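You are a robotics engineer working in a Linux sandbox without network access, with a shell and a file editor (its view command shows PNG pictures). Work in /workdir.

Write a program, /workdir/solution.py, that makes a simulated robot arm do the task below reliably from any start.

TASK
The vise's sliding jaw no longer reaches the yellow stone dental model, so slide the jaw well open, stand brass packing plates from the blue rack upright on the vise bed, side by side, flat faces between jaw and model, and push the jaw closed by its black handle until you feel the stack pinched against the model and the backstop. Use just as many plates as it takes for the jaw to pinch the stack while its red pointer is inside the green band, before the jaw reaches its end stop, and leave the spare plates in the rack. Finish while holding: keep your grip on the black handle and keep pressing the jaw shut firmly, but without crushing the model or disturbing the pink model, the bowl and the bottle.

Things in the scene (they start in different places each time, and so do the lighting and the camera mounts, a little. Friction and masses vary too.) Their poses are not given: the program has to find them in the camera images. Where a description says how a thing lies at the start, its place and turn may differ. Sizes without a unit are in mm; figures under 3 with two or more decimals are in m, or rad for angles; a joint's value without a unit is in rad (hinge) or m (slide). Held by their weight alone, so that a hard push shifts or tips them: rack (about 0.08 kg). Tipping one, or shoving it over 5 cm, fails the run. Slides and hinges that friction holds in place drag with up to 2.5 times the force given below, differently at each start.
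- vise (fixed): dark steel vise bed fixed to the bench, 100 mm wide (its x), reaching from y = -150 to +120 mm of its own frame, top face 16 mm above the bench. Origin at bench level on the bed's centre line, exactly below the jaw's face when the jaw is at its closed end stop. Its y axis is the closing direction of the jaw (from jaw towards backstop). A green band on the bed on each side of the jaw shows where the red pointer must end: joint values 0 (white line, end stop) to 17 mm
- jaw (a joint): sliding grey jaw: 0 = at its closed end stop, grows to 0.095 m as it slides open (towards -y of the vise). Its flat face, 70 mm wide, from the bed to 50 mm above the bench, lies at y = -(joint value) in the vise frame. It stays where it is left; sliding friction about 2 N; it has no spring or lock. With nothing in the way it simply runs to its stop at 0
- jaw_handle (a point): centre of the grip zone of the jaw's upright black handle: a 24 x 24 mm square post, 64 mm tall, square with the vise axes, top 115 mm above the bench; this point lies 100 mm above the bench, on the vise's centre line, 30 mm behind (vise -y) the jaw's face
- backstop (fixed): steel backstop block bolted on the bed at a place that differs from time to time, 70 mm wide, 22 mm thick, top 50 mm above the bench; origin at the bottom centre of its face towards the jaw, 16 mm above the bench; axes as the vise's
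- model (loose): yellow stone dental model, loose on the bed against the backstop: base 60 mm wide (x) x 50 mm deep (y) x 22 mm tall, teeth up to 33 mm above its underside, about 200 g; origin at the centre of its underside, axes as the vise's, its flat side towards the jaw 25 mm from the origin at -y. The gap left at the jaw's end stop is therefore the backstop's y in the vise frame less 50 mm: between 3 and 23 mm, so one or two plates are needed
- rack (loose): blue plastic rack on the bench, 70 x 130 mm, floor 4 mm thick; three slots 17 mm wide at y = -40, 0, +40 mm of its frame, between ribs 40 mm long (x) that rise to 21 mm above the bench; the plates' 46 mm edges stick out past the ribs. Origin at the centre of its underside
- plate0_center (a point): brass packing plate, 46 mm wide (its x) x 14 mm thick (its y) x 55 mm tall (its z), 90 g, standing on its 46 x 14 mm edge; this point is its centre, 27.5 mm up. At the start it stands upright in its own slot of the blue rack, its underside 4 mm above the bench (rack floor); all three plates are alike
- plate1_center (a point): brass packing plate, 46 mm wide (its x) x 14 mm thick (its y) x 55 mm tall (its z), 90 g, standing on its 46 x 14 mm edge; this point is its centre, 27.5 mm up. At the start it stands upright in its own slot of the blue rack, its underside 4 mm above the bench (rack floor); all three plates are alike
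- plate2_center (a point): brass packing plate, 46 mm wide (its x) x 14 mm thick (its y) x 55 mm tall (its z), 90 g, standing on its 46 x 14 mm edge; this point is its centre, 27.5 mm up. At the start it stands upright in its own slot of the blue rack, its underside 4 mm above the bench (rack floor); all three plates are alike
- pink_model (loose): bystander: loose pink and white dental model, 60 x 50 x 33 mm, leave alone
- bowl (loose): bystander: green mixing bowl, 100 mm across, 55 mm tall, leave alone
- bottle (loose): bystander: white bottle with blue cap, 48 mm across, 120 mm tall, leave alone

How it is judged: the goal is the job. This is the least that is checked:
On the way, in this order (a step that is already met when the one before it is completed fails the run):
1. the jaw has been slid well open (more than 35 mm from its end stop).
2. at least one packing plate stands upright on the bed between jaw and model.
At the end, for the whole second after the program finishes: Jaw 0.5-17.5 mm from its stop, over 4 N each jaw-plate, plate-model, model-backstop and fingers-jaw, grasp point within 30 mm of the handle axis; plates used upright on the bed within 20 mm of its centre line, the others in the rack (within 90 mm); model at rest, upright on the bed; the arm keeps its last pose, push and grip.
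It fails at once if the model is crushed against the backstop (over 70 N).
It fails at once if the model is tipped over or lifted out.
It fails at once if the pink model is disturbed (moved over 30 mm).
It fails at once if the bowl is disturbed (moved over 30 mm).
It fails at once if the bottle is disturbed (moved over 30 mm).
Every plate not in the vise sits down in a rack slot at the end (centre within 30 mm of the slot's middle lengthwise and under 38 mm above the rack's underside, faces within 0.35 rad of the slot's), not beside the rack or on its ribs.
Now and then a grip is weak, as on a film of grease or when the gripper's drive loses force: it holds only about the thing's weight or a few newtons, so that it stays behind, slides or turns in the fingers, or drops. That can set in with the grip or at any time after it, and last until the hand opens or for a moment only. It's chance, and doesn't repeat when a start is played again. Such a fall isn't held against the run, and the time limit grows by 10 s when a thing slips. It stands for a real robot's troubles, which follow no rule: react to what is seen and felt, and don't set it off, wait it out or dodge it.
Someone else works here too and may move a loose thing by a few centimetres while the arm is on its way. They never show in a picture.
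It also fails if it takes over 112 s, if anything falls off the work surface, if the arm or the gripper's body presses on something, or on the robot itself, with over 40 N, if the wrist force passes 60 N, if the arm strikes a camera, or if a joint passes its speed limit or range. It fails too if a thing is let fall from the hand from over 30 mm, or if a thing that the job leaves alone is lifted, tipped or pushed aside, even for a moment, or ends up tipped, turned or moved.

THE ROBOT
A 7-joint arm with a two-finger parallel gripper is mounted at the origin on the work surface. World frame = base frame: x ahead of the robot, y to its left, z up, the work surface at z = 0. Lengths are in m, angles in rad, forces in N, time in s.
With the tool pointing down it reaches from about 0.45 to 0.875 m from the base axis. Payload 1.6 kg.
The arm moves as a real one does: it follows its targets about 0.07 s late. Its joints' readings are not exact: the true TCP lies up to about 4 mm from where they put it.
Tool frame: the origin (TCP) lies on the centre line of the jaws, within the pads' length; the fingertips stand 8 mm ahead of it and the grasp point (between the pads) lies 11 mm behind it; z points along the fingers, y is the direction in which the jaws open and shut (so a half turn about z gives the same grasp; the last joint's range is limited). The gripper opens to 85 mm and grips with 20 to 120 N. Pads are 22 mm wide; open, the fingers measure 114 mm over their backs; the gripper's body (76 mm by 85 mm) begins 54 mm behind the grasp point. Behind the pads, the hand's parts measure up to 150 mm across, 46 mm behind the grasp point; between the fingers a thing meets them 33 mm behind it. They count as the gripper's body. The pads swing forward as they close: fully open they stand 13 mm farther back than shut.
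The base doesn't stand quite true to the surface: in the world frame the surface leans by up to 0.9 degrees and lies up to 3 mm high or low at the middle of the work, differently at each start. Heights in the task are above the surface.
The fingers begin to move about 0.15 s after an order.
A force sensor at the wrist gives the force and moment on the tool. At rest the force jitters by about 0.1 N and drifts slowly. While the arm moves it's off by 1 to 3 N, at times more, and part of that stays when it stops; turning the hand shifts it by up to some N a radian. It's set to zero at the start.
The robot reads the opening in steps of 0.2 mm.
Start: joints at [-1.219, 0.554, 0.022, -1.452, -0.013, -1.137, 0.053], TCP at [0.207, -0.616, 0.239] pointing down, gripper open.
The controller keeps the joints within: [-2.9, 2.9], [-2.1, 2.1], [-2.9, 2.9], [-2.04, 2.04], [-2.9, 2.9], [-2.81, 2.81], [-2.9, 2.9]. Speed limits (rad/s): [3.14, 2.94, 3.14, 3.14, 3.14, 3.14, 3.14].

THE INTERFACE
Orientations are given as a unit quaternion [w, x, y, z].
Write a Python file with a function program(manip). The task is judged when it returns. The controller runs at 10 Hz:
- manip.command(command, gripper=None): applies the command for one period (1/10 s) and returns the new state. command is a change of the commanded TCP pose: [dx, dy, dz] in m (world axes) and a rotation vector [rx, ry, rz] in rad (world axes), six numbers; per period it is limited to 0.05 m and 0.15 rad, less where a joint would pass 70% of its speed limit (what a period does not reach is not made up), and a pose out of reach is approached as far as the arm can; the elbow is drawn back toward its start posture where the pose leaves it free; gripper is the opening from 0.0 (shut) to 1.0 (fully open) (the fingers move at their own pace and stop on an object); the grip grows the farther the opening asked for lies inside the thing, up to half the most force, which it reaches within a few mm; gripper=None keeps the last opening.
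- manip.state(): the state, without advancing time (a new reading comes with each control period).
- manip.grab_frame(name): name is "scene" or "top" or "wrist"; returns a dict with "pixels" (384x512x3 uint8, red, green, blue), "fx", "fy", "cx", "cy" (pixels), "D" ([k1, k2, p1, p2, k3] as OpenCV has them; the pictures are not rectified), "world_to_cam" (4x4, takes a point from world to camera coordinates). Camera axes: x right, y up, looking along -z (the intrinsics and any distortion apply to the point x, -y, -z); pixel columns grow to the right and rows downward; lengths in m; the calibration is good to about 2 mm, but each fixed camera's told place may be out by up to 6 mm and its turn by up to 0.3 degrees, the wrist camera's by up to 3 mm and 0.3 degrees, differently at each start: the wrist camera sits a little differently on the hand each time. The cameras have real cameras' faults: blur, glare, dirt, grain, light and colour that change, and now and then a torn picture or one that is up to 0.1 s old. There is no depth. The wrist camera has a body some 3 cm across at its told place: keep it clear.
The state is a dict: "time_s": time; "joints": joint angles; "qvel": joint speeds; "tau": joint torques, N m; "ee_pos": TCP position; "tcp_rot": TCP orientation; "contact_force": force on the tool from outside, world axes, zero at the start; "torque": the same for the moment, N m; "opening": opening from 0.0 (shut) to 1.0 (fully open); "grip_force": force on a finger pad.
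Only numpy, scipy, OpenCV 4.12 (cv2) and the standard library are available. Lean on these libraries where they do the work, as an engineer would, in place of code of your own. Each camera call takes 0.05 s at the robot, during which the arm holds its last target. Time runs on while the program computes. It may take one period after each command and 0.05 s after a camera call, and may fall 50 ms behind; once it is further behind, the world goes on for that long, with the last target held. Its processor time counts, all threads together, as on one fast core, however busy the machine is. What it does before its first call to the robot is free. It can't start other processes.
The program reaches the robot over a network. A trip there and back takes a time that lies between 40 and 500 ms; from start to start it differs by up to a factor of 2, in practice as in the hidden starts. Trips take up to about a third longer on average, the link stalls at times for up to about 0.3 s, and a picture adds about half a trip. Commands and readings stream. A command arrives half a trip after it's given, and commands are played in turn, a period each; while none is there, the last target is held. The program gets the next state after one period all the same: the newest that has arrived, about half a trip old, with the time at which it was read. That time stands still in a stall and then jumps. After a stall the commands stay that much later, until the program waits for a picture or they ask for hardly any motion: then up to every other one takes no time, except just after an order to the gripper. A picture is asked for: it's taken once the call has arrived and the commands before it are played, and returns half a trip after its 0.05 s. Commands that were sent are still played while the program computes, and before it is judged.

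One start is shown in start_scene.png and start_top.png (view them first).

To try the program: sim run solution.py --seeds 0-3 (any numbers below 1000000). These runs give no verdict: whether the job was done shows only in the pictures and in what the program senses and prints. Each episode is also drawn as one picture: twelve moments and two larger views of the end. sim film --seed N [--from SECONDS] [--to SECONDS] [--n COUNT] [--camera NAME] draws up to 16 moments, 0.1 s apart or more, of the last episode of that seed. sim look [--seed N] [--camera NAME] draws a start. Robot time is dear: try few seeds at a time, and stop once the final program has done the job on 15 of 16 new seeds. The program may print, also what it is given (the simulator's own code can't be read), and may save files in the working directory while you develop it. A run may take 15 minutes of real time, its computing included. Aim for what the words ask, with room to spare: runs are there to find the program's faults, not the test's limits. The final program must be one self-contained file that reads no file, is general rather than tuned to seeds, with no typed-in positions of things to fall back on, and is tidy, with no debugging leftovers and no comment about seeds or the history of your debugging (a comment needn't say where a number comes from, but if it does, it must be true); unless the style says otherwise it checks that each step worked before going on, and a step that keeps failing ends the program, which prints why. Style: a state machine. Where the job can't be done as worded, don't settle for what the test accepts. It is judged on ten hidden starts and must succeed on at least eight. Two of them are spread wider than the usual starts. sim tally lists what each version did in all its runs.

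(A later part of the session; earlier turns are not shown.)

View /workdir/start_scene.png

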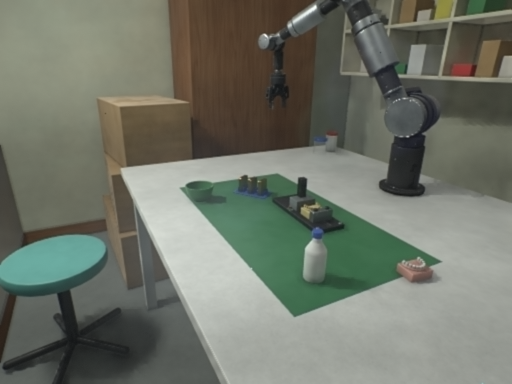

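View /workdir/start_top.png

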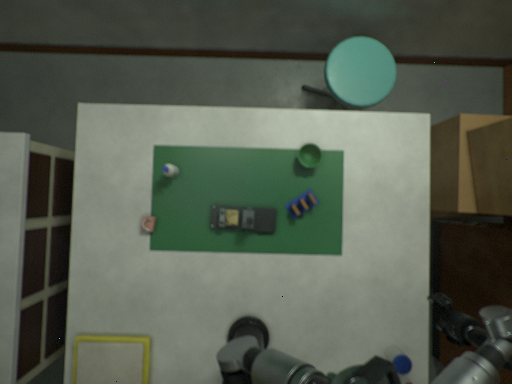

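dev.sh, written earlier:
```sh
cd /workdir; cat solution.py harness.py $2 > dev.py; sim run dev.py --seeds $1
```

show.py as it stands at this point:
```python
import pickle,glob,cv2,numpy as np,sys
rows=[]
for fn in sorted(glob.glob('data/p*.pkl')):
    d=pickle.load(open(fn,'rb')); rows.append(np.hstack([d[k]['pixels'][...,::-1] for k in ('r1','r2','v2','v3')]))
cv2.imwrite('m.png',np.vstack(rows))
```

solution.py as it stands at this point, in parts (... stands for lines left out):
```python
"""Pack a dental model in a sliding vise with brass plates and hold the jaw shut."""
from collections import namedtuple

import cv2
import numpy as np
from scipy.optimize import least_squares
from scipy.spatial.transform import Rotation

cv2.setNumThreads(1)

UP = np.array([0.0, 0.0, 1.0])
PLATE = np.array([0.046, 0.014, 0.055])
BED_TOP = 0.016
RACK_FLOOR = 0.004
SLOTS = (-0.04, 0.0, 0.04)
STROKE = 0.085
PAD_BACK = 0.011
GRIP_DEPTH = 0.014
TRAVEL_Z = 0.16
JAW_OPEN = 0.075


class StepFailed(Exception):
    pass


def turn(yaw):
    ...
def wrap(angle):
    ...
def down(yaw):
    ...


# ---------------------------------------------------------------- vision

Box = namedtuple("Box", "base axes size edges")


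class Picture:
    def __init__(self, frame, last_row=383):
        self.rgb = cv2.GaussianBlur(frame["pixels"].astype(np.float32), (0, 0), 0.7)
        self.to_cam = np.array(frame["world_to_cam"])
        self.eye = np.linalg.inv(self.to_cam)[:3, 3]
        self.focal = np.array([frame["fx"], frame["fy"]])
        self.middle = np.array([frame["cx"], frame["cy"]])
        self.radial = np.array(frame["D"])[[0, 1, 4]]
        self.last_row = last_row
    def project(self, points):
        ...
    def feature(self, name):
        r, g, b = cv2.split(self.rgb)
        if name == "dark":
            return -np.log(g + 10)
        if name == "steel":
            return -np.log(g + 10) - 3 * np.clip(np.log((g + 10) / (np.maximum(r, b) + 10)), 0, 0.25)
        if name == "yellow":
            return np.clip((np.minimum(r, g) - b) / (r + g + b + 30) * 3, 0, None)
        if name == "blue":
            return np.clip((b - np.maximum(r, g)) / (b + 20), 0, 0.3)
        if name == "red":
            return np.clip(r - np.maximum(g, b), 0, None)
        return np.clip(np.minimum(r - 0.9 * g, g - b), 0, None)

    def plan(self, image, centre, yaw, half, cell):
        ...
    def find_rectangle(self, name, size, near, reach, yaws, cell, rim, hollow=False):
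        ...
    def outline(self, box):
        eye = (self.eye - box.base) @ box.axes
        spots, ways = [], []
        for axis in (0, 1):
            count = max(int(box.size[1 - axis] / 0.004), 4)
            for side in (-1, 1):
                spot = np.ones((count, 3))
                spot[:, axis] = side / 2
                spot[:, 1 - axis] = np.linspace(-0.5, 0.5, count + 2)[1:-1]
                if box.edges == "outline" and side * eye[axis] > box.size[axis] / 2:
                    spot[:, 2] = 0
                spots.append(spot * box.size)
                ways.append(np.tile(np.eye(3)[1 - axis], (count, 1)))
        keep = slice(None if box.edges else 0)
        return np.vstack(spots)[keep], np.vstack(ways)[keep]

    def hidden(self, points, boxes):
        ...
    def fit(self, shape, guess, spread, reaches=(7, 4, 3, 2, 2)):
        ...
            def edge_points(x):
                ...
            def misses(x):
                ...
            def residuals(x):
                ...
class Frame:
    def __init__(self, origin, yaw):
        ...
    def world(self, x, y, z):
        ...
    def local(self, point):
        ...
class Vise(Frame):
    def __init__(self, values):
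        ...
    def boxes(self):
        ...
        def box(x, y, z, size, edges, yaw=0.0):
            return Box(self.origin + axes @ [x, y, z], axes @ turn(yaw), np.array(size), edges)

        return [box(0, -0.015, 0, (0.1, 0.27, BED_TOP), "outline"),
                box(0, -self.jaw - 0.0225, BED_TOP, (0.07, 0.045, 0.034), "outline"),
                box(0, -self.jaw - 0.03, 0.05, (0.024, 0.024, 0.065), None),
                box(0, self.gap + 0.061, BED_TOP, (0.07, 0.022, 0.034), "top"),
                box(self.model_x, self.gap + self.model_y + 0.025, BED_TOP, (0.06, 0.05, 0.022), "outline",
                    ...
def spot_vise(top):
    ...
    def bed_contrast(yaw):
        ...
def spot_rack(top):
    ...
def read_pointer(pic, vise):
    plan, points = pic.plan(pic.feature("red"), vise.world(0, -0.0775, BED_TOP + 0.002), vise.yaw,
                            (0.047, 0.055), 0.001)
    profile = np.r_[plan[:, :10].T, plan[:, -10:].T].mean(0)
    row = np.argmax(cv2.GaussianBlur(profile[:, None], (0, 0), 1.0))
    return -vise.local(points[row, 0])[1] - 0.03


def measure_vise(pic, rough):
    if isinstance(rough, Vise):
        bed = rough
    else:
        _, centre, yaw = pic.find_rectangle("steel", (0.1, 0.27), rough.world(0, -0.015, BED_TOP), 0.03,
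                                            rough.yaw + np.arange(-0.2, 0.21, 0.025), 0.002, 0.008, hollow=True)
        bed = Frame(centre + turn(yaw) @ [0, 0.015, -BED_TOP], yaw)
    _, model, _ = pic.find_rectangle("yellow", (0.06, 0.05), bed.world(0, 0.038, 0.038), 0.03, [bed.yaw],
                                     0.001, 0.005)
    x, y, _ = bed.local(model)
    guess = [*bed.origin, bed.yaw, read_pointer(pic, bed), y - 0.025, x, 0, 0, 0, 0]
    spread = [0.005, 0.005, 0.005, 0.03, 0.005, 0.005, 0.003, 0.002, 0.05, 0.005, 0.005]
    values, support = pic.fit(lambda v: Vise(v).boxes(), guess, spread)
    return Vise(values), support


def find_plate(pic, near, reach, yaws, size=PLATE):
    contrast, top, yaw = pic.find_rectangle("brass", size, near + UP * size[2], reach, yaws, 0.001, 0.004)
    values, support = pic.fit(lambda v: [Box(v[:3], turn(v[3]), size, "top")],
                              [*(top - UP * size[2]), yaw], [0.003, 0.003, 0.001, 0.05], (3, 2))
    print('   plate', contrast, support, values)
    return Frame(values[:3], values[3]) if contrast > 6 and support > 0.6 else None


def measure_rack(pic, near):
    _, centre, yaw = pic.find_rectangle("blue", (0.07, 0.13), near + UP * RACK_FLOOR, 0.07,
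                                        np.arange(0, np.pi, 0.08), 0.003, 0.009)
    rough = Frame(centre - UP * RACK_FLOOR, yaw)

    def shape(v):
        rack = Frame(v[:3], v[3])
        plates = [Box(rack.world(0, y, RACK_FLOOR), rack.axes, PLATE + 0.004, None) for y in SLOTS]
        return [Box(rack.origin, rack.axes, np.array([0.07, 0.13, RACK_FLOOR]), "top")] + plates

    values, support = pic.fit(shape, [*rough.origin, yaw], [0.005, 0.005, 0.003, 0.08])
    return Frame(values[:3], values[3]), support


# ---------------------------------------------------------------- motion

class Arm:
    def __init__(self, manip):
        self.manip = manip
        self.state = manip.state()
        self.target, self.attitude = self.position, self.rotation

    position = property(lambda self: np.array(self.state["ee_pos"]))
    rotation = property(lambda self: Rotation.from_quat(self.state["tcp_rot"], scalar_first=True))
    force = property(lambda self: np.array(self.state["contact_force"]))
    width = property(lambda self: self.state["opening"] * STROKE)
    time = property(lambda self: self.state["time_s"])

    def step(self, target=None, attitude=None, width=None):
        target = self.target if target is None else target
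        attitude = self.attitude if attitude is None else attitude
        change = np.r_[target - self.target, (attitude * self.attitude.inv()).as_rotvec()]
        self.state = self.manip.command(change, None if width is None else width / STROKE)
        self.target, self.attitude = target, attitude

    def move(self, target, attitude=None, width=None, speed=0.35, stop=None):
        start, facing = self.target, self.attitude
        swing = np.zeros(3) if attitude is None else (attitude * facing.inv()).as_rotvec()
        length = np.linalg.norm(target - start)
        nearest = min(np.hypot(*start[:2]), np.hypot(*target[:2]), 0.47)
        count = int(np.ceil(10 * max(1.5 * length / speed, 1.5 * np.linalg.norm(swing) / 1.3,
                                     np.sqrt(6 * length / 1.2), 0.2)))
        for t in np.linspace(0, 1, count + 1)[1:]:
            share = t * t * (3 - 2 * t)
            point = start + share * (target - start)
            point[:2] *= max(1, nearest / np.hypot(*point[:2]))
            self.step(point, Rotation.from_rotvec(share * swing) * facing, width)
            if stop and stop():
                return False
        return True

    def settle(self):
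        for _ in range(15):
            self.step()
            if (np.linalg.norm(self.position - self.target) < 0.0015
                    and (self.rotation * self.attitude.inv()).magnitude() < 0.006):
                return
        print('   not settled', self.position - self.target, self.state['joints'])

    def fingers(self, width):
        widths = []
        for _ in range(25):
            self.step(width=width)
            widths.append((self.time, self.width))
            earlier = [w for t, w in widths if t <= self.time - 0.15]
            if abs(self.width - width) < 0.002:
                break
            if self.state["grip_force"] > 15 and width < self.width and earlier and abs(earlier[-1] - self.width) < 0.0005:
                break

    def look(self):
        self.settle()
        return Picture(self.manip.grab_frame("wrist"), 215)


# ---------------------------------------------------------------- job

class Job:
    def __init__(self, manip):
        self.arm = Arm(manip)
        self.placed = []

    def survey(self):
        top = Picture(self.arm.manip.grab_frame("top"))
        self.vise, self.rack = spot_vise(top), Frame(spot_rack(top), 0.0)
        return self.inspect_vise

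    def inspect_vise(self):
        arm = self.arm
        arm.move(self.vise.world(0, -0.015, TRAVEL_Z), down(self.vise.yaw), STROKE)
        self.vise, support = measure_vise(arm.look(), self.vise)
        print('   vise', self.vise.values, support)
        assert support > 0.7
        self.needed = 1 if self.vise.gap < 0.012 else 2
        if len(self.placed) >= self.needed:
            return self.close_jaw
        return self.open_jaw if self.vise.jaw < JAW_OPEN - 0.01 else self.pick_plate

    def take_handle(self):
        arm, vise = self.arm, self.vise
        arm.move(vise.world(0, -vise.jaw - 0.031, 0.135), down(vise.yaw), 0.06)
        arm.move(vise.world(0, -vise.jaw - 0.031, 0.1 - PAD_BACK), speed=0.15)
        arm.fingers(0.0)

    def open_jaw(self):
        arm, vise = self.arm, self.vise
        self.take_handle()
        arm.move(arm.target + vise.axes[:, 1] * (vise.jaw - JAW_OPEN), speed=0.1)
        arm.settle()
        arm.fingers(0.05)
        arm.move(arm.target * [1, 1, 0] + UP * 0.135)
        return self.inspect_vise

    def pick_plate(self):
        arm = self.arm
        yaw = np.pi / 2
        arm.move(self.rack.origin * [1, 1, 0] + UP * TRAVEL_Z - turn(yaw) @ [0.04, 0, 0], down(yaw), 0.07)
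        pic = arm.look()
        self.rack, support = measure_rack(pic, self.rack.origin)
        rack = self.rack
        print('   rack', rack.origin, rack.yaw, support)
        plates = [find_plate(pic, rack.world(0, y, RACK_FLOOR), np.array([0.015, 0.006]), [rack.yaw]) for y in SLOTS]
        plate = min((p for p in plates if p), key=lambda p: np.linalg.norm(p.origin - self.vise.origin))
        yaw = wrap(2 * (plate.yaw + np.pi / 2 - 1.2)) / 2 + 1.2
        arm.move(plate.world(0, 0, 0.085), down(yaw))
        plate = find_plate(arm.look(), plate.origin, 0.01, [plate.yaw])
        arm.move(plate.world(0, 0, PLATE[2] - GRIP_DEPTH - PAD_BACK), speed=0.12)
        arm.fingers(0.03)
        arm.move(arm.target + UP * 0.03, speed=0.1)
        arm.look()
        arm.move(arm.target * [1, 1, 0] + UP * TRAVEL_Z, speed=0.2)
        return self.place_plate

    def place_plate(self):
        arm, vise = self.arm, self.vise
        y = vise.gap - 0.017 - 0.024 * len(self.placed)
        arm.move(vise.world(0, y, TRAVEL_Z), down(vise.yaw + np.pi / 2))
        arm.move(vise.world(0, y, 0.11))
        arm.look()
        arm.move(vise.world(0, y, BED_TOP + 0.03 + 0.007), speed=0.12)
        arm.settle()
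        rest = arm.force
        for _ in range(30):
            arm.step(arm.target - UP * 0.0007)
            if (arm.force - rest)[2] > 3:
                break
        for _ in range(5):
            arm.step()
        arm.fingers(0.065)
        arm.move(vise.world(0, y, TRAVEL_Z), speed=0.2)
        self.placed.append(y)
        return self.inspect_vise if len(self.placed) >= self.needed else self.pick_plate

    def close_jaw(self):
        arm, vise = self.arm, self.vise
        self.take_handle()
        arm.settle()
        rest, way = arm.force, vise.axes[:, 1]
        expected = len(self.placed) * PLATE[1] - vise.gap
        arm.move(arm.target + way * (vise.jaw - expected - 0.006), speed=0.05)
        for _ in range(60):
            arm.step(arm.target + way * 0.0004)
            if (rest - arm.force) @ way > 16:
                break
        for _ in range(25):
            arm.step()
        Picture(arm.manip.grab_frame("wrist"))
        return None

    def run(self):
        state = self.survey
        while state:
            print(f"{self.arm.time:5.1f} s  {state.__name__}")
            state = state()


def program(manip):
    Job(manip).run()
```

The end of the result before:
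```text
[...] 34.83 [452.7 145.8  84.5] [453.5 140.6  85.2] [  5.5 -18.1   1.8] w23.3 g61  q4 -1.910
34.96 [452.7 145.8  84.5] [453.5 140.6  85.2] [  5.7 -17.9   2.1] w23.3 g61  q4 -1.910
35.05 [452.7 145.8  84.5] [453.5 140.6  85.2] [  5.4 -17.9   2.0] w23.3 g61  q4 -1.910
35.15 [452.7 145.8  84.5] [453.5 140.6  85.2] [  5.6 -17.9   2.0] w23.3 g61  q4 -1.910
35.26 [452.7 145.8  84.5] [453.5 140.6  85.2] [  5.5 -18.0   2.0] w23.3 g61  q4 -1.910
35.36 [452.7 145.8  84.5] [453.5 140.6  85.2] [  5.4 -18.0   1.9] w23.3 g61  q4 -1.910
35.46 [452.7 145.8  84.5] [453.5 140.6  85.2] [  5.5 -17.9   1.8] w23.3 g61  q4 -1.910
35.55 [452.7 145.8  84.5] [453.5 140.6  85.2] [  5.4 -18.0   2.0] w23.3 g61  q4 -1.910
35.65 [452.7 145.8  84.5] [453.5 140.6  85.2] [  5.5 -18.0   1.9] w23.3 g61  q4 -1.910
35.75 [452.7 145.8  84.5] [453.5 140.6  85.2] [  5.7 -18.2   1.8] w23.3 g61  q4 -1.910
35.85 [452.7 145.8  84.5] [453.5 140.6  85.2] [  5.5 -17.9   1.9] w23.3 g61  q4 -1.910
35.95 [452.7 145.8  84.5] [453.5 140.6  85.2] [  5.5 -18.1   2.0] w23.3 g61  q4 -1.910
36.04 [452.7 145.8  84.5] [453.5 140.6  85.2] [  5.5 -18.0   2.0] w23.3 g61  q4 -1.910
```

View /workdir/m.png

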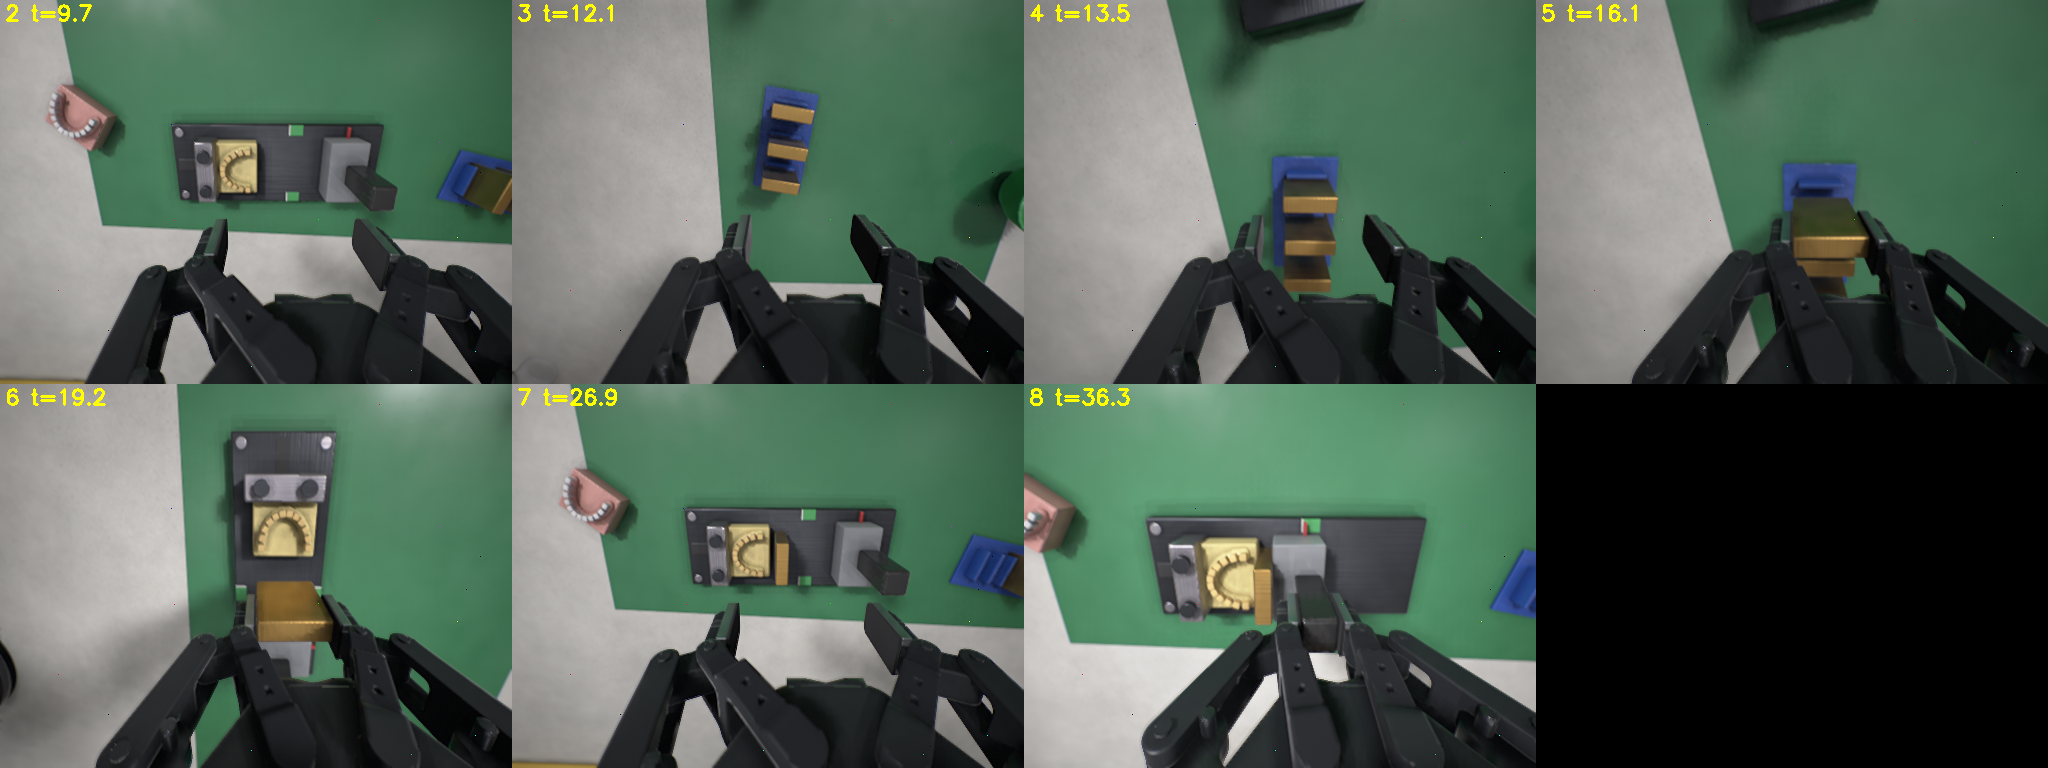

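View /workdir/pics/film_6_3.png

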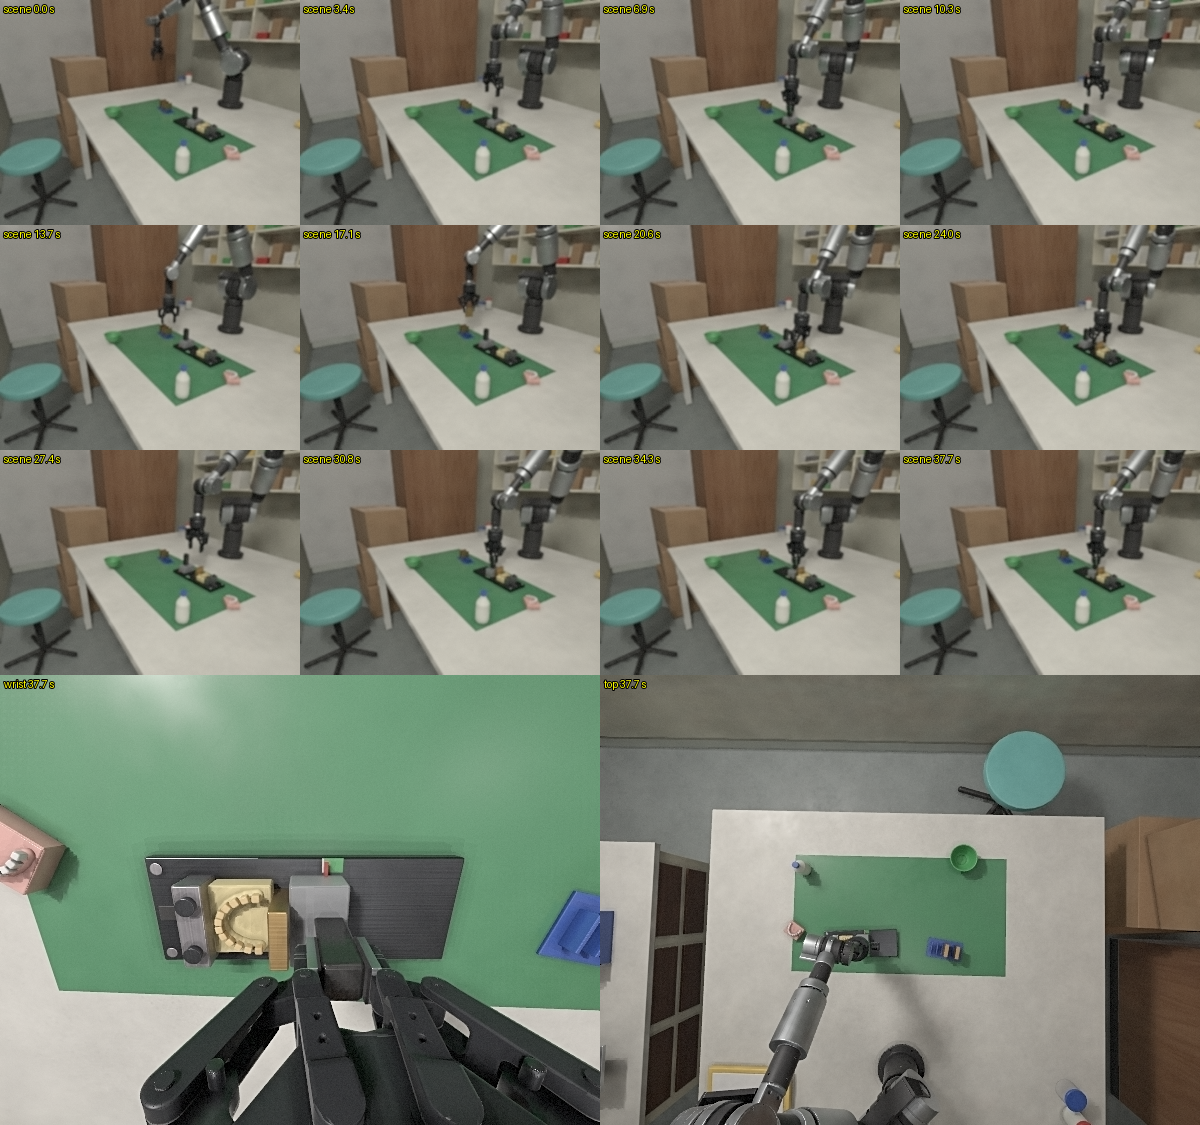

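```bash
cd /workdir; python3 - <<'E'
s=open('solution.py').read()
head=s[:s.index("# ---------------------------------------------------------------- motion")]
head=head.replace("from scipy.optimize","from scipy.ndimage import uniform_filter1d\nfrom scipy.optimize")
head=head.replace("JAW_OPEN = 0.075","JAW_OPEN = 0.08\nCARRY_CLEARANCE = 0.066\nPRESS = 20.0\nFIRM_GRIP = 35.0")
head=head.replace("""        eye = (self.eye - box.base) @ box.axes
        spots, ways = [], []
""","""        eye = (self.eye - box.base) @ box.axes
        if box.edges == "all":
            return WIREFRAME[0] * box.size, WIREFRAME[1]
        spots, ways = [], []
""")
head=head.replace('''

class Picture:''','''

def wireframe(count=8):
    spots, ways = [], []
    for axis, a, b in product(range(3), (-0.5, 0.5), (-0.5, 0.5)):
        for t in np.linspace(-0.5, 0.5, count + 2)[1:-1]:
            spots.append(np.roll([t, a, b], axis) + UP / 2)
            ways.append(np.eye(3)[axis])
    return np.array(spots), np.array(ways)


WIREFRAME = wireframe()


class Picture:''').replace("import namedtuple\n","import namedtuple\nfrom itertools import product\n")
head=head.replace("""        if name == "steel":""","""        if name == "pale":
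            return np.log(b + 10)
        if name == "steel":""")
a=head.index("def measure_vise"); b=head.index("def find_plate")
head=head[:a]+'''def find_model(pic, bed):
    _, centre, yaw = pic.find_rectangle("yellow", (0.06, 0.05), bed.world(0, 0.025, 0.038), 0.04,
                                        bed.yaw + np.arange(-0.3, 0.31, 0.1), 0.002, 0.006)
    return [*bed.local(centre)[:2], yaw - bed.yaw]


def measure_vise(pic, rough, plates=()):
    if isinstance(rough, Vise):
        bed, gap = rough, rough.gap
    else:
        _, centre, yaw = pic.find_rectangle("steel", (0.1, 0.27), rough.world(0, -0.015, BED_TOP), 0.04,
                                            rough.yaw + np.arange(-0.2, 0.21, 0.025), 0.002, 0.008, hollow=True)
        bed = Frame(centre + turn(yaw) @ [0, 0.015, -BED_TOP], yaw)
        _, backstop, _ = pic.find_rectangle("pale", (0.07, 0.022), bed.world(0, 0.074, 0.05),
                                            np.array([0.004, 0.014]), [yaw], 0.001, 0.004)
        gap = bed.local(backstop)[1] - 0.061
    guess = [*bed.origin, bed.yaw, read_pointer(pic, bed), gap, *find_model(pic, bed), 0, 0]
    spread = [0.005, 0.005, 0.005, 0.03, 0.005, 0.005, 0.004, 0.004, 0.08, 0.005, 0.005]
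    screens = [Box(plate.origin, plate.axes, PLATE + 0.004, None) for plate in plates]
    values, support = pic.fit(lambda v: Vise(v).boxes() + screens, guess, spread)
    print('   vise', values, support)
    return Vise(values) if support > 0.7 else None


def measure_hold(pic, tool, tool_axes):
    """Pose of the gripped plate: its centre in the tool frame and its turn about the closing axis."""
    def shape(v):
        axes = tool_axes @ Rotation.from_euler("y", v[3]).as_matrix() @ PLATE_IN_TOOL
        return [Box(tool + tool_axes @ v[:3] - axes[:, 2] * PLATE[2] / 2, axes, PLATE, "all")]

    root = np.sqrt(pic.rgb)
    slopes = [np.linalg.norm(cv2.Sobel(root, cv2.CV_32F, dx, 1 - dx) / 8, axis=2) for dx in (0, 1)]
    yellow = cv2.dilate(pic.feature("yellow"), np.ones((5, 5)))
    edges = np.dstack([np.minimum(slope, 0.6) * np.minimum(yellow / 0.25, 1) for slope in slopes])
    shifts = np.array(list(product(np.arange(-0.01, 0.0101, 0.001), (-0.002, 0, 0.002),
                                   np.arange(-0.008, 0.036, 0.002))))
    best = (-np.inf, None)
    for pitch in np.arange(-0.6, 0.61, 0.05):
        box = shape([0, 0, 0, pitch])[0]
        spots, ways = pic.outline(box)
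        points = box.base + spots @ box.axes.T
        keep = ~pic.hidden(points, [box]) & (np.arange(len(points)) % 2 == 0)
        pixels = pic.project(points[keep] + (shifts @ tool_axes.T)[:, None]).astype(np.float32)
        found = cv2.remap(edges, pixels, None, cv2.INTER_LINEAR)
        scores = np.where(ways[keep, 0] > 0, found[..., 0], found[..., 1]).mean(1) - 0.03 * abs(pitch)
        if scores.max() > best[0]:
            best = (scores.max(), [*shifts[scores.argmax()], pitch])
    values, support = pic.fit(shape, best[1], [0.003, 0.002, 0.004, 0.08], (2, 2))
    print('   hold', best[0], np.array(best[1]), values, support)
    return values if support > 0.55 else None


'''+head[b:]
head=head.replace("BED_TOP = 0.016","PLATE_IN_TOOL = np.array([[0.0, 1.0, 0.0], [1.0, 0.0, 0.0], [0.0, 0.0, -1.0]])\nBED_TOP = 0.016")
head=head.replace("self.model_x, self.gap + self.model_y + 0.025, BED_TOP","self.model_x, self.model_y, BED_TOP")
head=head.replace("""    return Frame(values[:3], values[3]), support
""","""    print('   rack', values, support)
    return Frame(values[:3], values[3]) if support > 0.7 else None
""")
open('solution.py','w').write(head+'''# ---------------------------------------------------------------- motion

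class Arm:
    def __init__(self, manip):
        self.manip = manip
        self.state = manip.state()
        self.target, self.attitude = self.position, self.rotation

    position = property(lambda self: np.array(self.state["ee_pos"]))
    rotation = property(lambda self: Rotation.from_quat(self.state["tcp_rot"], scalar_first=True))
    force = property(lambda self: np.array(self.state["contact_force"]))
    width = property(lambda self: self.state["opening"] * STROKE)
    grip = property(lambda self: self.state["grip_force"])
    time = property(lambda self: self.state["time_s"])

    def step(self, target=None, attitude=None, width=None):
        target = self.target if target is None else target
        attitude = self.attitude if attitude is None else attitude
        change = np.r_[target - self.target, (attitude * self.attitude.inv()).as_rotvec()]
        self.state = self.manip.command(change, None if width is None else width / STROKE)
        self.target, self.attitude = target, attitude

    def move(self, target, attitude=None, width=None, speed=0.35, via=(), stop=None):
        corners, facing = np.array([self.target, *via, target]), self.attitude
        swing = np.zeros(3) if attitude is None else (attitude * facing.inv()).as_rotvec()
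        marks = np.r_[0, np.cumsum(np.linalg.norm(np.diff(corners, axis=0), axis=1) + 1e-9)]
        turned_by = marks[-2] / marks[-1] if len(via) else 1.0
        seconds = max(1.5 * marks[-1] / speed, 1.2 * np.linalg.norm(swing) / turned_by, np.sqrt(5 * marks[-1]), 0.2)
        t = np.linspace(0, 1, int(np.ceil(10 * seconds)) + 1)
        shares = t * t * (3 - 2 * t)
        path = np.array([np.interp(shares * marks[-1], marks, axis) for axis in corners.T]
                        + [np.minimum(shares / turned_by, 1)]).T
        if len(via):
            path = uniform_filter1d(np.pad(path, ((1, 1), (0, 0)), "edge"), 3, axis=0, mode="nearest")
        nearest = min(np.hypot(*corners[:, :2].T).min(), 0.47)
        for *point, share in path[1:]:
            outward = max(1, nearest / np.hypot(*point[:2]))
            self.step(np.array(point) * [outward, outward, 1], Rotation.from_rotvec(share * swing) * facing, width)
            if stop and stop():
                return False
        return True

    def rise(self, height, speed=0.25):
        if self.target[2] < height:
            self.move(np.r_[self.target[:2], height], speed=speed)

    def settle(self):
        for _ in range(15):
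            self.step()
            if (np.linalg.norm(self.position - self.target) < 0.0015
                    and (self.rotation * self.attitude.inv()).magnitude() < 0.006):
                return
        print('   not settled', self.position - self.target, self.state['joints'])

    def open(self, width):
        for _ in range(20):
            self.step(width=width)
            if abs(self.width - width) < 0.003:
                return

    def close_on(self, thickness):
        history = []
        for _ in range(20):
            self.step(width=thickness - 0.016)
            history.append((self.time, self.width))
            earlier = [width for time, width in history if time <= self.time - 0.08]
            if self.width < thickness - 0.012:
                break
            if self.grip > 1 and earlier and abs(earlier[-1] - self.width) < 0.0005:
                break
        return self.holds(thickness) and self.grip > FIRM_GRIP

    def holds(self, thickness):
        return abs(self.width - thickness) < 0.004

    def touch_down(self, travel):
        self.settle()
        rest, lag, lowest = self.force[2], self.target[2] - self.position[2], self.target[2] - travel
        for _ in range(80):
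            height = max(self.target[2] - 0.0007, min(self.position[2] + lag - 0.0018, self.target[2]))
            self.step(np.r_[self.target[:2], height])
            if self.force[2] - rest > 4:
                self.step(np.r_[self.target[:2], self.position[2] + lag - 0.0003])
                return True
            if height < lowest:
                break
        return False

    def look(self, last_row=215):
        self.settle()
        frame = self.manip.grab_frame("wrist")
        self.state = self.manip.state()
        return Picture(frame, last_row)

    def measure(self, what, reader, last_row=215):
        for _ in range(3):
            result = reader(self.look(last_row))
            if result is not None:
                return result
        print(f"         cannot make out {what}")
        return None


# ---------------------------------------------------------------- job

class Job:
    def __init__(self, manip):
        self.arm = Arm(manip)
        self.packed = []
        self.gaps = []
        self.setbacks = {}

    def retry(self, reason, state):
        self.setbacks[reason] = self.setbacks.get(reason, 0) + 1
        print(f"         setback: {reason}")
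        if self.setbacks[reason] > 3:
            raise StepFailed(reason)
        return state

    def survey(self):
        top = Picture(self.arm.manip.grab_frame("top"))
        self.vise, self.rack = spot_vise(top), Frame(spot_rack(top), 0.0)
        return self.inspect_vise

    def inspect_vise(self):
        arm = self.arm
        arm.rise(0.135)
        arm.move(self.vise.world(0, -0.015, TRAVEL_Z), down(self.vise.yaw), STROKE)
        vise = arm.measure("the vise", lambda pic: measure_vise(pic, self.vise, self.packed))
        if vise is None:
            return self.retry("the vise was not found", self.survey)
        self.vise = vise
        self.gaps.append(vise.gap)
        self.gap = np.median(self.gaps)
        self.needed = 1 if self.gap < 0.0123 else 2
        if len(self.packed) >= self.needed:
            return self.close_jaw
        return self.open_jaw if vise.jaw < JAW_OPEN - 0.008 else self.inspect_rack

    def take_handle(self):
        arm, vise = self.arm, self.vise
        arm.move(vise.world(0, -vise.jaw - 0.031, 0.135), down(vise.yaw), 0.06)
        arm.move(vise.world(0, -vise.jaw - 0.031, 0.1 - PAD_BACK), speed=0.15)
        arm.settle()
        return arm.close_on(0.024)

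    def open_jaw(self):
        arm, vise = self.arm, self.vise
        if not self.take_handle():
            arm.open(0.06)
            return self.retry("no firm grip on the handle", self.inspect_vise)
        arm.move(arm.target + vise.axes[:, 1] * (vise.jaw - JAW_OPEN), speed=0.1)
        arm.step()
        arm.open(0.05)
        return self.inspect_vise

    def inspect_rack(self):
        arm = self.arm
        arm.rise(0.135)
        arm.move(self.rack.origin + [0, -0.04, TRAVEL_Z], down(np.pi / 2), 0.07)

        def reader(pic):
            rack = measure_rack(pic, self.rack.origin)
            if rack is None:
                return None
            plates = [find_plate(pic, rack.world(0, y, RACK_FLOOR), np.array([0.02, 0.005]), [rack.yaw]) for y in SLOTS]
            return rack, [plate for plate in plates if plate]

        found = arm.measure("the rack", reader)
        if found is None:
            self.rack = Frame(spot_rack(Picture(arm.manip.grab_frame("top"))), 0.0)
            return self.retry("the rack was not found", self.inspect_rack)
        self.rack, plates = found
        if len(plates) + len(self.packed) < 3:
            return self.find_stray
        self.plate = min(plates, key=lambda plate: np.linalg.norm(plate.origin - self.vise.origin))
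        return self.pick_plate

    def read_hold(self):
        arm = self.arm
        return arm.measure("the plate in the hand",
                           lambda pic: measure_hold(pic, arm.position, arm.rotation.as_matrix()), 275)

    def pick_plate(self):
        arm, plate = self.arm, self.plate
        handy = np.arctan2(plate.origin[1], plate.origin[0]) + 1.0
        yaw = wrap(2 * (plate.yaw + np.pi / 2 - handy)) / 2 + handy
        arm.move(plate.world(0, 0, 0.085), down(yaw), 0.07)
        plate = arm.measure("the plate", lambda pic: find_plate(pic, plate.origin, 0.012, [plate.yaw]))
        if plate is None:
            return self.retry("the plate is not where it was", self.inspect_rack)
        self.plate = plate
        grasp = plate.world(0, 0, PLATE[2] - GRIP_DEPTH - PAD_BACK)
        arm.move(grasp, down(yaw + wrap(2 * (plate.yaw + np.pi / 2 - yaw)) / 2), speed=0.12)
        arm.settle()
        if arm.close_on(PLATE[0]):
            arm.move(grasp + UP * 0.014, speed=0.08)
            hold = self.read_hold()
            if hold is not None and hold[2] < 0.009 and abs(hold[3]) < 0.12 and arm.grip > FIRM_GRIP:
                return self.carry_plate
            if arm.holds(PLATE[0]):
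                slid = 0 if hold is None else hold[2] - 0.0025
                arm.move(grasp + UP * np.clip(slid + 0.002, 0.002, 0.014), speed=0.05)
                arm.settle()
        arm.open(0.07)
        arm.rise(0.085)
        return self.retry("no firm grip on the plate", self.pick_plate)

    def free_spot(self):
        vise = self.vise
        front = vise.model_y - 0.025 - 0.03 * abs(vise.model_turn)
        y = min([front - 0.017] + [vise.local(plate.origin)[1] - 0.026 for plate in self.packed])
        return np.clip(vise.model_x / 2, -0.01, 0.01), y

    def carry_plate(self):
        arm, vise = self.arm, self.vise
        height = CARRY_CLEARANCE + PLATE[2] - GRIP_DEPTH - PAD_BACK
        x, y = self.free_spot()
        start = vise.local(arm.target)
        sides = [side for side in (np.sign(start[0]) * 0.09, -np.sign(start[0]) * 0.09)
                 if min(np.hypot(*vise.world(side, along, 0)[:2]) for along in (-0.15, y)) > 0.45]
        via = [vise.world(sides[0], along, height) for along in (-0.15, y) if along > start[1] + 0.02 or along == y]

        def lost():
            return not arm.holds(PLATE[0])

        if (arm.move(np.r_[arm.target[:2], self.rack.origin[2] + height], speed=0.15, stop=lost)
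                and arm.move(vise.world(x, y, height), down(vise.yaw + np.pi / 2), speed=0.3, via=via, stop=lost)):
            return self.set_plate
        return self.retry("the plate slipped out of the hand", self.find_stray)

    def set_plate(self):
        arm, vise = self.arm, self.vise
        hold = self.read_hold()
        if hold is None or not arm.holds(PLATE[0]):
            return self.retry("the plate slipped out of the hand", self.find_stray)
        x, y = self.free_spot()
        pitch = hold[3] if abs(hold[3]) > 0.06 else 0.0
        attitude = down(vise.yaw + np.pi / 2) * Rotation.from_euler("y", -pitch)
        arm.move(vise.world(x, y, BED_TOP + PLATE[2] / 2 + 0.005) - attitude.apply(hold[:3] * [1, 0, 1]), attitude,
                 speed=0.1)
        z0 = arm.target[2]
        print('   touch', arm.touch_down(0.014), z0 - arm.position[2])
        arm.open(0.066)
        arm.rise(0.1, 0.2)
        plate = arm.measure("the plate on the bed",
                            lambda pic: find_plate(pic, vise.world(x, y, BED_TOP), 0.01, [vise.yaw]))
        if plate is None:
            return self.retry("the plate does not stand on the bed", self.find_stray)
        self.packed.append(plate)
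        return self.inspect_vise if len(self.packed) >= self.needed else self.inspect_rack

    def find_stray(self):
        arm = self.arm
        arm.look()
        arm.rise(0.18)
        arm.look()
        arm.move(arm.target + [0, -0.08, 0])
        arm.look()
        raise StepFailed("stray")

    def close_jaw(self):
        arm, vise = self.arm, self.vise
        if not self.take_handle():
            arm.open(0.06)
            return self.retry("no firm grip on the handle", self.inspect_vise)
        rest, way, start = arm.force, vise.axes[:, 1], arm.position
        expected = len(self.packed) * PLATE[1] - self.gap

        def push():
            return (rest - arm.force) @ way

        arm.move(arm.target + way * (vise.jaw - expected - 0.002), speed=0.04, stop=lambda: push() > 12)
        steady = 0
        for _ in range(80):
            arm.step(arm.target + way * np.clip((PRESS - push()) * 0.00004, -0.0005, 0.0007))
            steady = steady + 1 if abs(PRESS - push()) < 3 else 0
            if steady >= 5:
                break
        seen = measure_vise(Picture(arm.manip.grab_frame("wrist"), 205), vise,
                            [Frame(vise.world(0, self.gap - 0.007 - 0.014 * i, BED_TOP), vise.yaw) for i in range(len(self.packed))])
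        print('   FINAL n', len(self.packed), 'gaps', np.array(self.gaps), 'expected', expected, 'felt', vise.jaw - (arm.position - start) @ way, 'seen', seen and seen.jaw, push(), arm.grip)
        return None

    def run(self):
        state = self.survey
        try:
            while state:
                print(f"{self.arm.time:5.1f} s  {state.__name__}")
                state = state()
        except StepFailed as failure:
            print(f"Giving up: {failure}")


def program(manip):
    Job(manip).run()
''')
E
cat > t5.py <<'E'
from solution import *
import pickle,time
np.set_printoptions(precision=4,suppress=True,linewidth=170)
F=pickle.load(open('data/r22392081.pkl','rb'))['frames']
for i in (5,6):
    s=F[i]['s'];t=time.time(); measure_hold(Picture(F[i],275),s['ee_pos'],Rotation.from_quat(s['tcp_rot'],scalar_first=True).as_matrix());print(time.time()-t)
import glob
for fn in sorted(glob.glob('data/p*.pkl')):
    d=pickle.load(open(fn,'rb')); v=spot_vise(Picture(d['top']))
    for k in ('v1','v2','v3'): measure_vise(Picture(d[k],215),v)
E
python3 t5.py
cat >> harness.py <<'E'
_p2 = program
def program(manip):
    _p2(manip)
E
cat > ev.py <<'E'
import pickle,sys,numpy as np
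# list stretches of weak grip force
for fn in sys.argv[1:]:
    S=pickle.load(open(fn,'rb'))['steps']; g=None; out=[]; cur=None
    for s in S:
        if s['g'] is not None: g=s['g']*85
        w=s['opening']*85
        weak=g is not None and g<32 and w>g+5 and 0.0<s['grip_force']<45
        if weak: cur=(cur or [])+[(s['time_s'],s['grip_force'],w)]
        elif cur: out.append('%.1f-%.1f g%.0f w%.1f'%(cur[0][0],cur[-1][0],min(c[1] for c in cur),cur[-1][2])) if len(cur)>1 else 0; cur=None
    print(fn,out)
E
```

```text
   hold 0.5267839536666871 [-0.001 -0.002  0.004 -0.05 ] [-0.0006 -0.0015  0.0041 -0.012 ] 0.9583333333333334
0.11728334426879883
   hold 0.5990422964096069 [-0.001 -0.002  0.006  0.   ] [-0.0007 -0.0019  0.0048 -0.0095] 0.9444444444444444
0.10852503776550293
   vise [ 0.453   0.1763 -0.0037  0.0494  0.0073  0.012   0.0016  0.0375  0.0034  0.0077 -0.0021] 0.8668730650154799
   vise [ 0.4525  0.1767 -0.0045  0.0482  0.0081  0.0118  0.0017  0.037   0.0032  0.0105 -0.0048] 0.9111842105263158
   vise [ 0.4513  0.1741 -0.0058  0.0458  0.0089  0.011   0.0016  0.0353  0.0042  0.0081 -0.0036] 0.8920863309352518
   vise [ 0.5098  0.189  -0.002  -0.2491  0.0085  0.0175 -0.0033  0.0414  0.0095  0.0062 -0.0002] 0.8549382716049383
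   vise [ 0.5093  0.1891 -0.0013 -0.2483  0.0084  0.0176 -0.0049  0.0415  0.0054  0.0062  0.0019] 0.9026845637583892
   vise [ 0.5105  0.1845  0.0002 -0.2528  0.0078  0.0175 -0.002   0.0423  0.0022 -0.0028  0.0007] 0.9555555555555556
   vise [ 0.6203  0.0926 -0.0038  0.2644  0.0062  0.0127  0.0002  0.0376  0.0055  0.0043 -0.0059] 0.899390243902439
   vise [ 0.6201  0.0927 -0.003   0.2654  0.0065  0.0127  0.0001  0.0379  0.0031  0.0077 -0.0073] 0.860248447204969
   vise [ 0.6182  0.0863 -0.0024  0.2653  0.0073  0.0117  0.0005  0.0357 -0.0044 -0.0043 -0.005 ] 0.9844961240310077
```

```bash
cd /workdir; time bash dev.sh 0-5 > out.txt; grep -v '   plate' out.txt; python3 ev.py $(grep -o 'data/r.*pkl' out.txt)
```

```text
seed 0: ran (60.79 s, 1.09 s of it while the program computed)
  peaks (forces smoothed over 0.04 s; joint_speed as a share of its limit): {'wrist_N': 56.27, 'joint_speed': 0.48}
  printed:
      0.0 s  survey
      0.0 s  inspect_vise
       vise [ 0.4592  0.1718  0.0009 -0.2885  0.0136  0.0224  0.0015  0.0454 -0.0029  0.0002 -0.0015] 0.696969696969697
       vise [ 0.4572  0.1683 -0.0047 -0.2873  0.0103  0.0276 -0.0005  0.0496  0.0094  0.0062  0.0016] 0.7676767676767676
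      4.9 s  open_jaw
      8.8 s  inspect_vise
       vise [ 0.4598  0.173  -0.0036 -0.2872  0.0868  0.0216 -0.0009  0.0441 -0.0067  0.004  -0.0047] 0.8006756756756757
     10.9 s  inspect_rack
       rack [ 0.557  -0.3077  0.0016  0.3262] 1.0
     13.9 s  pick_plate
       hold 0.5398204326629639 [-0.004  0.     0.006  0.   ] [-0.0023 -0.      0.0049  0.0459] 0.8194444444444444
     17.9 s  carry_plate
     21.4 s  set_plate
       hold 0.5997951030731201 [-0.004  0.     0.008  0.   ] [-0.0023 -0.0004  0.006   0.002 ] 1.0
       touch False -0.0011379555575383726
     32.8 s  inspect_rack
       rack [ 0.5568 -0.308   0.0015  0.3262] 1.0
     36.2 s  pick_plate
       hold 0.41251423954963684 [-0.003  0.     0.004  0.   ] [-0.002  -0.0004  0.0044  0.0448] 0.7361111111111112
     40.1 s  carry_plate
     43.8 s  set_plate
       hold 0.5864918932914734 [-0.004  0.     0.006 -0.05 ] [-0.0039 -0.0003  0.0058 -0.0578] 0.9166666666666666
       not settled [-0.0004 -0.0008  0.0014] [ 0.5557  0.6151 -0.2076 -1.9894  0.2246 -0.5619 -1.0894]
       touch True -0.0013439506268269688
     49.2 s  inspect_vise
       vise [ 0.4598  0.1733 -0.0042 -0.2874  0.0875  0.0212 -0.0157  0.0004 -0.0062  0.0034 -0.0028] 0.7630522088353414
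     52.3 s  close_jaw
       vise [ 0.4585  0.1711  0.0039 -0.2862  0.0084  0.0216  0.0002  0.046   0.1611 -0.0008  0.0002] 0.774390243902439
       FINAL n 2 gaps [0.0276 0.0216 0.0212] expected 0.006414395405679455 felt 0.011490277213600547 seen 0.008433474082782732 18.782181066554102 61.68367624282837
    LOG data/r22414858.pkl
seed 1: ran (51.32 s, 1.08 s of it while the program computed)
  peaks (forces smoothed over 0.04 s; joint_speed as a share of its limit): {'wrist_N': 48.57, 'joint_speed': 0.46}
  printed:
      0.0 s  survey
      0.0 s  inspect_vise
       vise [ 0.6173  0.0889 -0.0061  0.2644  0.0043  0.0154  0.0008  0.0382  0.0021 -0.0046 -0.0065] 0.8266666666666667
      4.5 s  open_jaw
      8.8 s  inspect_vise
       vise [ 0.6153  0.0936 -0.0102  0.2632  0.085   0.0118 -0.0005  0.0339  0.0013 -0.0004 -0.004 ] 0.8445945945945946
     10.8 s  inspect_rack
       rack [ 0.5964 -0.198   0.0016  2.7676] 1.0
     13.1 s  pick_plate
       hold 0.29247751450538634 [-0.007 -0.002 -0.008 -0.55 ] [-0.006  -0.0028 -0.0108 -0.5881] 0.6842105263157895
             setback: no firm grip on the plate
     19.1 s  pick_plate
       hold 0.28698592495918274 [-0.01   0.     0.014 -0.1  ] [-0.0087  0.0003  0.0146 -0.0476] 0.7222222222222222
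             setback: no firm grip on the plate
     24.3 s  pick_plate
       hold 0.30210205030441284 [-0.009  0.     0.012 -0.1  ] [-0.0086 -0.      0.0127 -0.0712] 0.5555555555555556
             setback: no firm grip on the plate
     29.9 s  pick_plate
       hold 0.34878185391426086 [-0.003 -0.002  0.008  0.   ] [-0.0006 -0.0035  0.0041 -0.0021] 0.984375
     33.4 s  carry_plate
     35.8 s  set_plate
       hold 0.44873523712158203 [-0.004 -0.002  0.01   0.   ] [-0.0007 -0.0037  0.0045 -0.009 ] 0.984375
       not settled [ 0.0008 -0.0009  0.0037] [ 0.1578  0.734   0.036  -1.6833 -0.0368 -0.7234 -1.6218]
       touch True -0.0036298189401313893
     41.3 s  inspect_rack
       rack [ 0.596  -0.1987  0.0014  2.7672] 1.0
     44.0 s  pick_plate
       hold 0.24146981096267703 [-0.009  0.     0.014 -0.05 ] [-0.0072 -0.0005  0.0122 -0.0344] 0.7083333333333334
             setback: no firm grip on the plate
    Giving up: no firm grip on the plate
    LOG data/r22414399.pkl
seed 2: stopped at 31.55 s: the force at the wrist passed 60 N (31.55 s, 0.6 s of it while the program computed)
  peaks (forces smoothed over 0.04 s; joint_speed as a share of its limit): {'wrist_N': 60.23, 'joint_speed': 0.53}
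  printed:
      0.0 s  survey
      0.0 s  inspect_vise
       vise [ 0.5094  0.1896 -0.0021 -0.2477  0.008   0.018  -0.006   0.0422 -0.0022  0.0083  0.0019] 0.9096989966555183
      4.7 s  open_jaw
      9.0 s  inspect_vise
       vise [ 0.508   0.193  -0.0095 -0.265   0.0855  0.0173 -0.0051  0.039   0.0167  0.0002  0.0037] 0.7871621621621622
     11.1 s  inspect_rack
       rack [ 0.5023 -0.2553 -0.0037  0.075 ] 0.9634146341463414
     14.4 s  pick_plate
       hold 0.3732587954998016 [-0.01  -0.002 -0.002 -0.55 ] [-0.0122 -0.001   0.0017 -0.5133] 0.6527777777777778
             setback: no firm grip on the plate
     21.0 s  pick_plate
       hold 0.38754212856292725 [-0.003  0.     0.008  0.   ] [-0.0011 -0.0008  0.0062  0.0074] 0.8611111111111112
     24.6 s  carry_plate
     27.9 s  set_plate
       hold 0.5581997737884521 [-0.003  0.     0.008  0.05 ] [-0.0014 -0.0009  0.0051  0.0292] 0.8611111111111112
       not settled [ 0.0007 -0.0007  0.0036] [ 0.4933  0.6611 -0.1138 -1.8727  0.1228 -0.6147 -1.0024]
    LOG data/r22412688.pkl
seed 3: ran (33.44 s, 0.72 s of it while the program computed)
  peaks (forces smoothed over 0.04 s; joint_speed as a share of its limit): {'wrist_N': 15.69, 'joint_speed': 0.52}
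  printed:
      0.0 s  survey
      0.0 s  inspect_vise
       vise [ 0.452   0.1769 -0.0045  0.0497  0.0082  0.0117  0.002   0.0371  0.0025  0.0023 -0.0056] 0.856140350877193
      4.2 s  open_jaw
      8.1 s  inspect_vise
       vise [ 0.4511  0.1762 -0.0044  0.0549  0.0798  0.0118  0.0028  0.0356 -0.0048 -0.0051 -0.0034] 0.8169491525423729
     10.0 s  inspect_rack
       rack [ 0.435  -0.1555 -0.0042  2.9845] 1.0
     12.6 s  pick_plate
       hold 0.4399044177532196 [-0.01  -0.002 -0.002 -0.55 ] [-0.0118 -0.0011  0.0014 -0.4829] 0.6805555555555556
             setback: no firm grip on the plate
     18.0 s  pick_plate
       hold 0.47292424297332764 [-0.001 -0.002  0.004 -0.05 ] [-0.0001 -0.0012  0.0038 -0.0058] 0.9444444444444444
             setback: no firm grip on the plate
     22.7 s  pick_plate
       hold 0.45613768315315245 [-0.01  -0.002 -0.002 -0.55 ] [-0.0117 -0.0011  0.0017 -0.4783] 0.6805555555555556
             setback: no firm grip on the plate
     27.4 s  pick_plate
       hold 0.4561576209068298 [-0.01  -0.002 -0.002 -0.55 ] [-0.0113 -0.0011  0.0017 -0.4643] 0.6666666666666666
             setback: no firm grip on the plate
    Giving up: no firm grip on the plate
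    LOG data/r22412808.pkl
seed 4: stopped at 29.86 s: the arm or the gripper's body pressed on something with over 40 N (arm forearm on table_c0) (29.86 s, 0.63 s of it while the program computed)
  peaks (forces smoothed over 0.04 s; joint_speed as a share of its limit): {'wrist_N': 13.16, 'joint_speed': 0.71}
  printed:
      0.0 s  survey
      0.0 s  inspect_vise
       vise [ 0.5678  0.1752 -0.0017 -0.2625  0.0077  0.0111  0.0036  0.0349  0.0079 -0.0025 -0.0044] 0.8566666666666667
      4.7 s  open_jaw
      8.3 s  inspect_vise
       vise [ 0.5672  0.1781 -0.0082 -0.2551  0.0845  0.01    0.0031  0.0326  0.0023  0.0032  0.0029] 0.8547297297297297
     10.1 s  inspect_rack
       rack [ 0.4881 -0.1131  0.0023  0.7943] 1.0
     12.8 s  pick_plate
       hold 0.43674039459228514 [-0.01  -0.002  0.014 -0.55 ] [-0.0088 -0.0029  0.0145 -0.5318] 0.717948717948718
             setback: no firm grip on the plate
     18.3 s  pick_plate
       hold 0.46977492785453795 [-0.01  -0.002  0.014 -0.55 ] [-0.0089 -0.0029  0.0144 -0.5381] 0.6923076923076923
             setback: no firm grip on the plate
     22.7 s  pick_plate
       hold 0.4726223311424255 [-0.01  -0.002  0.014 -0.55 ] [-0.0085 -0.0029  0.0138 -0.5352] 0.6666666666666666
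             setback: no firm grip on the plate
     27.2 s  pick_plate
    LOG data/r22415303.pkl
seed 5: stopped at 38.08 s: the force at the wrist passed 60 N (38.08 s, 0.85 s of it while the program computed)
  peaks (forces smoothed over 0.04 s; joint_speed as a share of its limit): {'wrist_N': 60.2, 'joint_speed': 0.51}
  printed:
      0.0 s  survey
      0.0 s  inspect_vise
       vise [ 0.4661  0.2541 -0.0033 -0.1211  0.0083  0.0111 -0.0036  0.0338 -0.0159  0.001  -0.0085] 0.7987220447284346
      4.7 s  open_jaw
      8.6 s  inspect_vise
       vise [ 0.4639  0.2577 -0.0113 -0.1337  0.0846  0.0099 -0.0056  0.0302 -0.     -0.0015 -0.0023] 0.8716216216216216
     10.5 s  inspect_rack
       rack [ 0.5793 -0.2265 -0.0042  2.8525] 1.0
     13.3 s  pick_plate
       hold 0.4398464787006378 [-0.01   0.     0.006 -0.25 ] [-0.0059 -0.0005  0.0051 -0.1387] 0.7083333333333334
             setback: no firm grip on the plate
     18.8 s  pick_plate
       hold 0.4649978015422821 [-0.01   0.     0.004 -0.3  ] [-0.0074 -0.0005  0.0049 -0.1824] 0.6666666666666666
             setback: no firm grip on the plate
     23.5 s  pick_plate
       hold 0.46435317730903625 [-0.01   0.     0.004 -0.3  ] [-0.0072 -0.0005  0.0045 -0.1874] 0.625
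             setback: no firm grip on the plate
     28.3 s  pick_plate
       hold 0.482868515253067 [-0.01   0.     0.006 -0.25 ] [-0.004  -0.0005  0.0044 -0.0812] 0.7361111111111112
     31.2 s  carry_plate
     34.7 s  set_plate
       hold 0.5653136968612671 [-0.002  0.     0.006  0.   ] [-0.0006 -0.0009  0.0037  0.0105] 0.9166666666666666
       not settled [0.0018 0.     0.0031] [ 0.5848  0.6326 -0.054  -1.9399  0.0569 -0.5663 -0.9436]
       touch True -0.003027620831694597
    LOG data/r22416224.pkl
seed 0 drawn, picture: /workdir/pics/film_12_0.png
seed 1 drawn, picture: /workdir/pics/film_12_1.png
seed 2 drawn, picture: /workdir/pics/film_12_2.png
seed 3 drawn, picture: /workdir/pics/film_12_3.png
seed 4 drawn, picture: /workdir/pics/film_12_4.png
seed 5 drawn, picture: /workdir/pics/film_12_5.png
6 run
data/r22414858.pkl []
data/r22414399.pkl []
data/r22412688.pkl []
data/r22412808.pkl ['20.3-21.6 g26 w45.3']
data/r22415303.pkl []
data/r22416224.pkl ['34.1-36.1 g13 w45.6']

real	1m3.461s
user	0m0.037s
sys	0m0.003s
```

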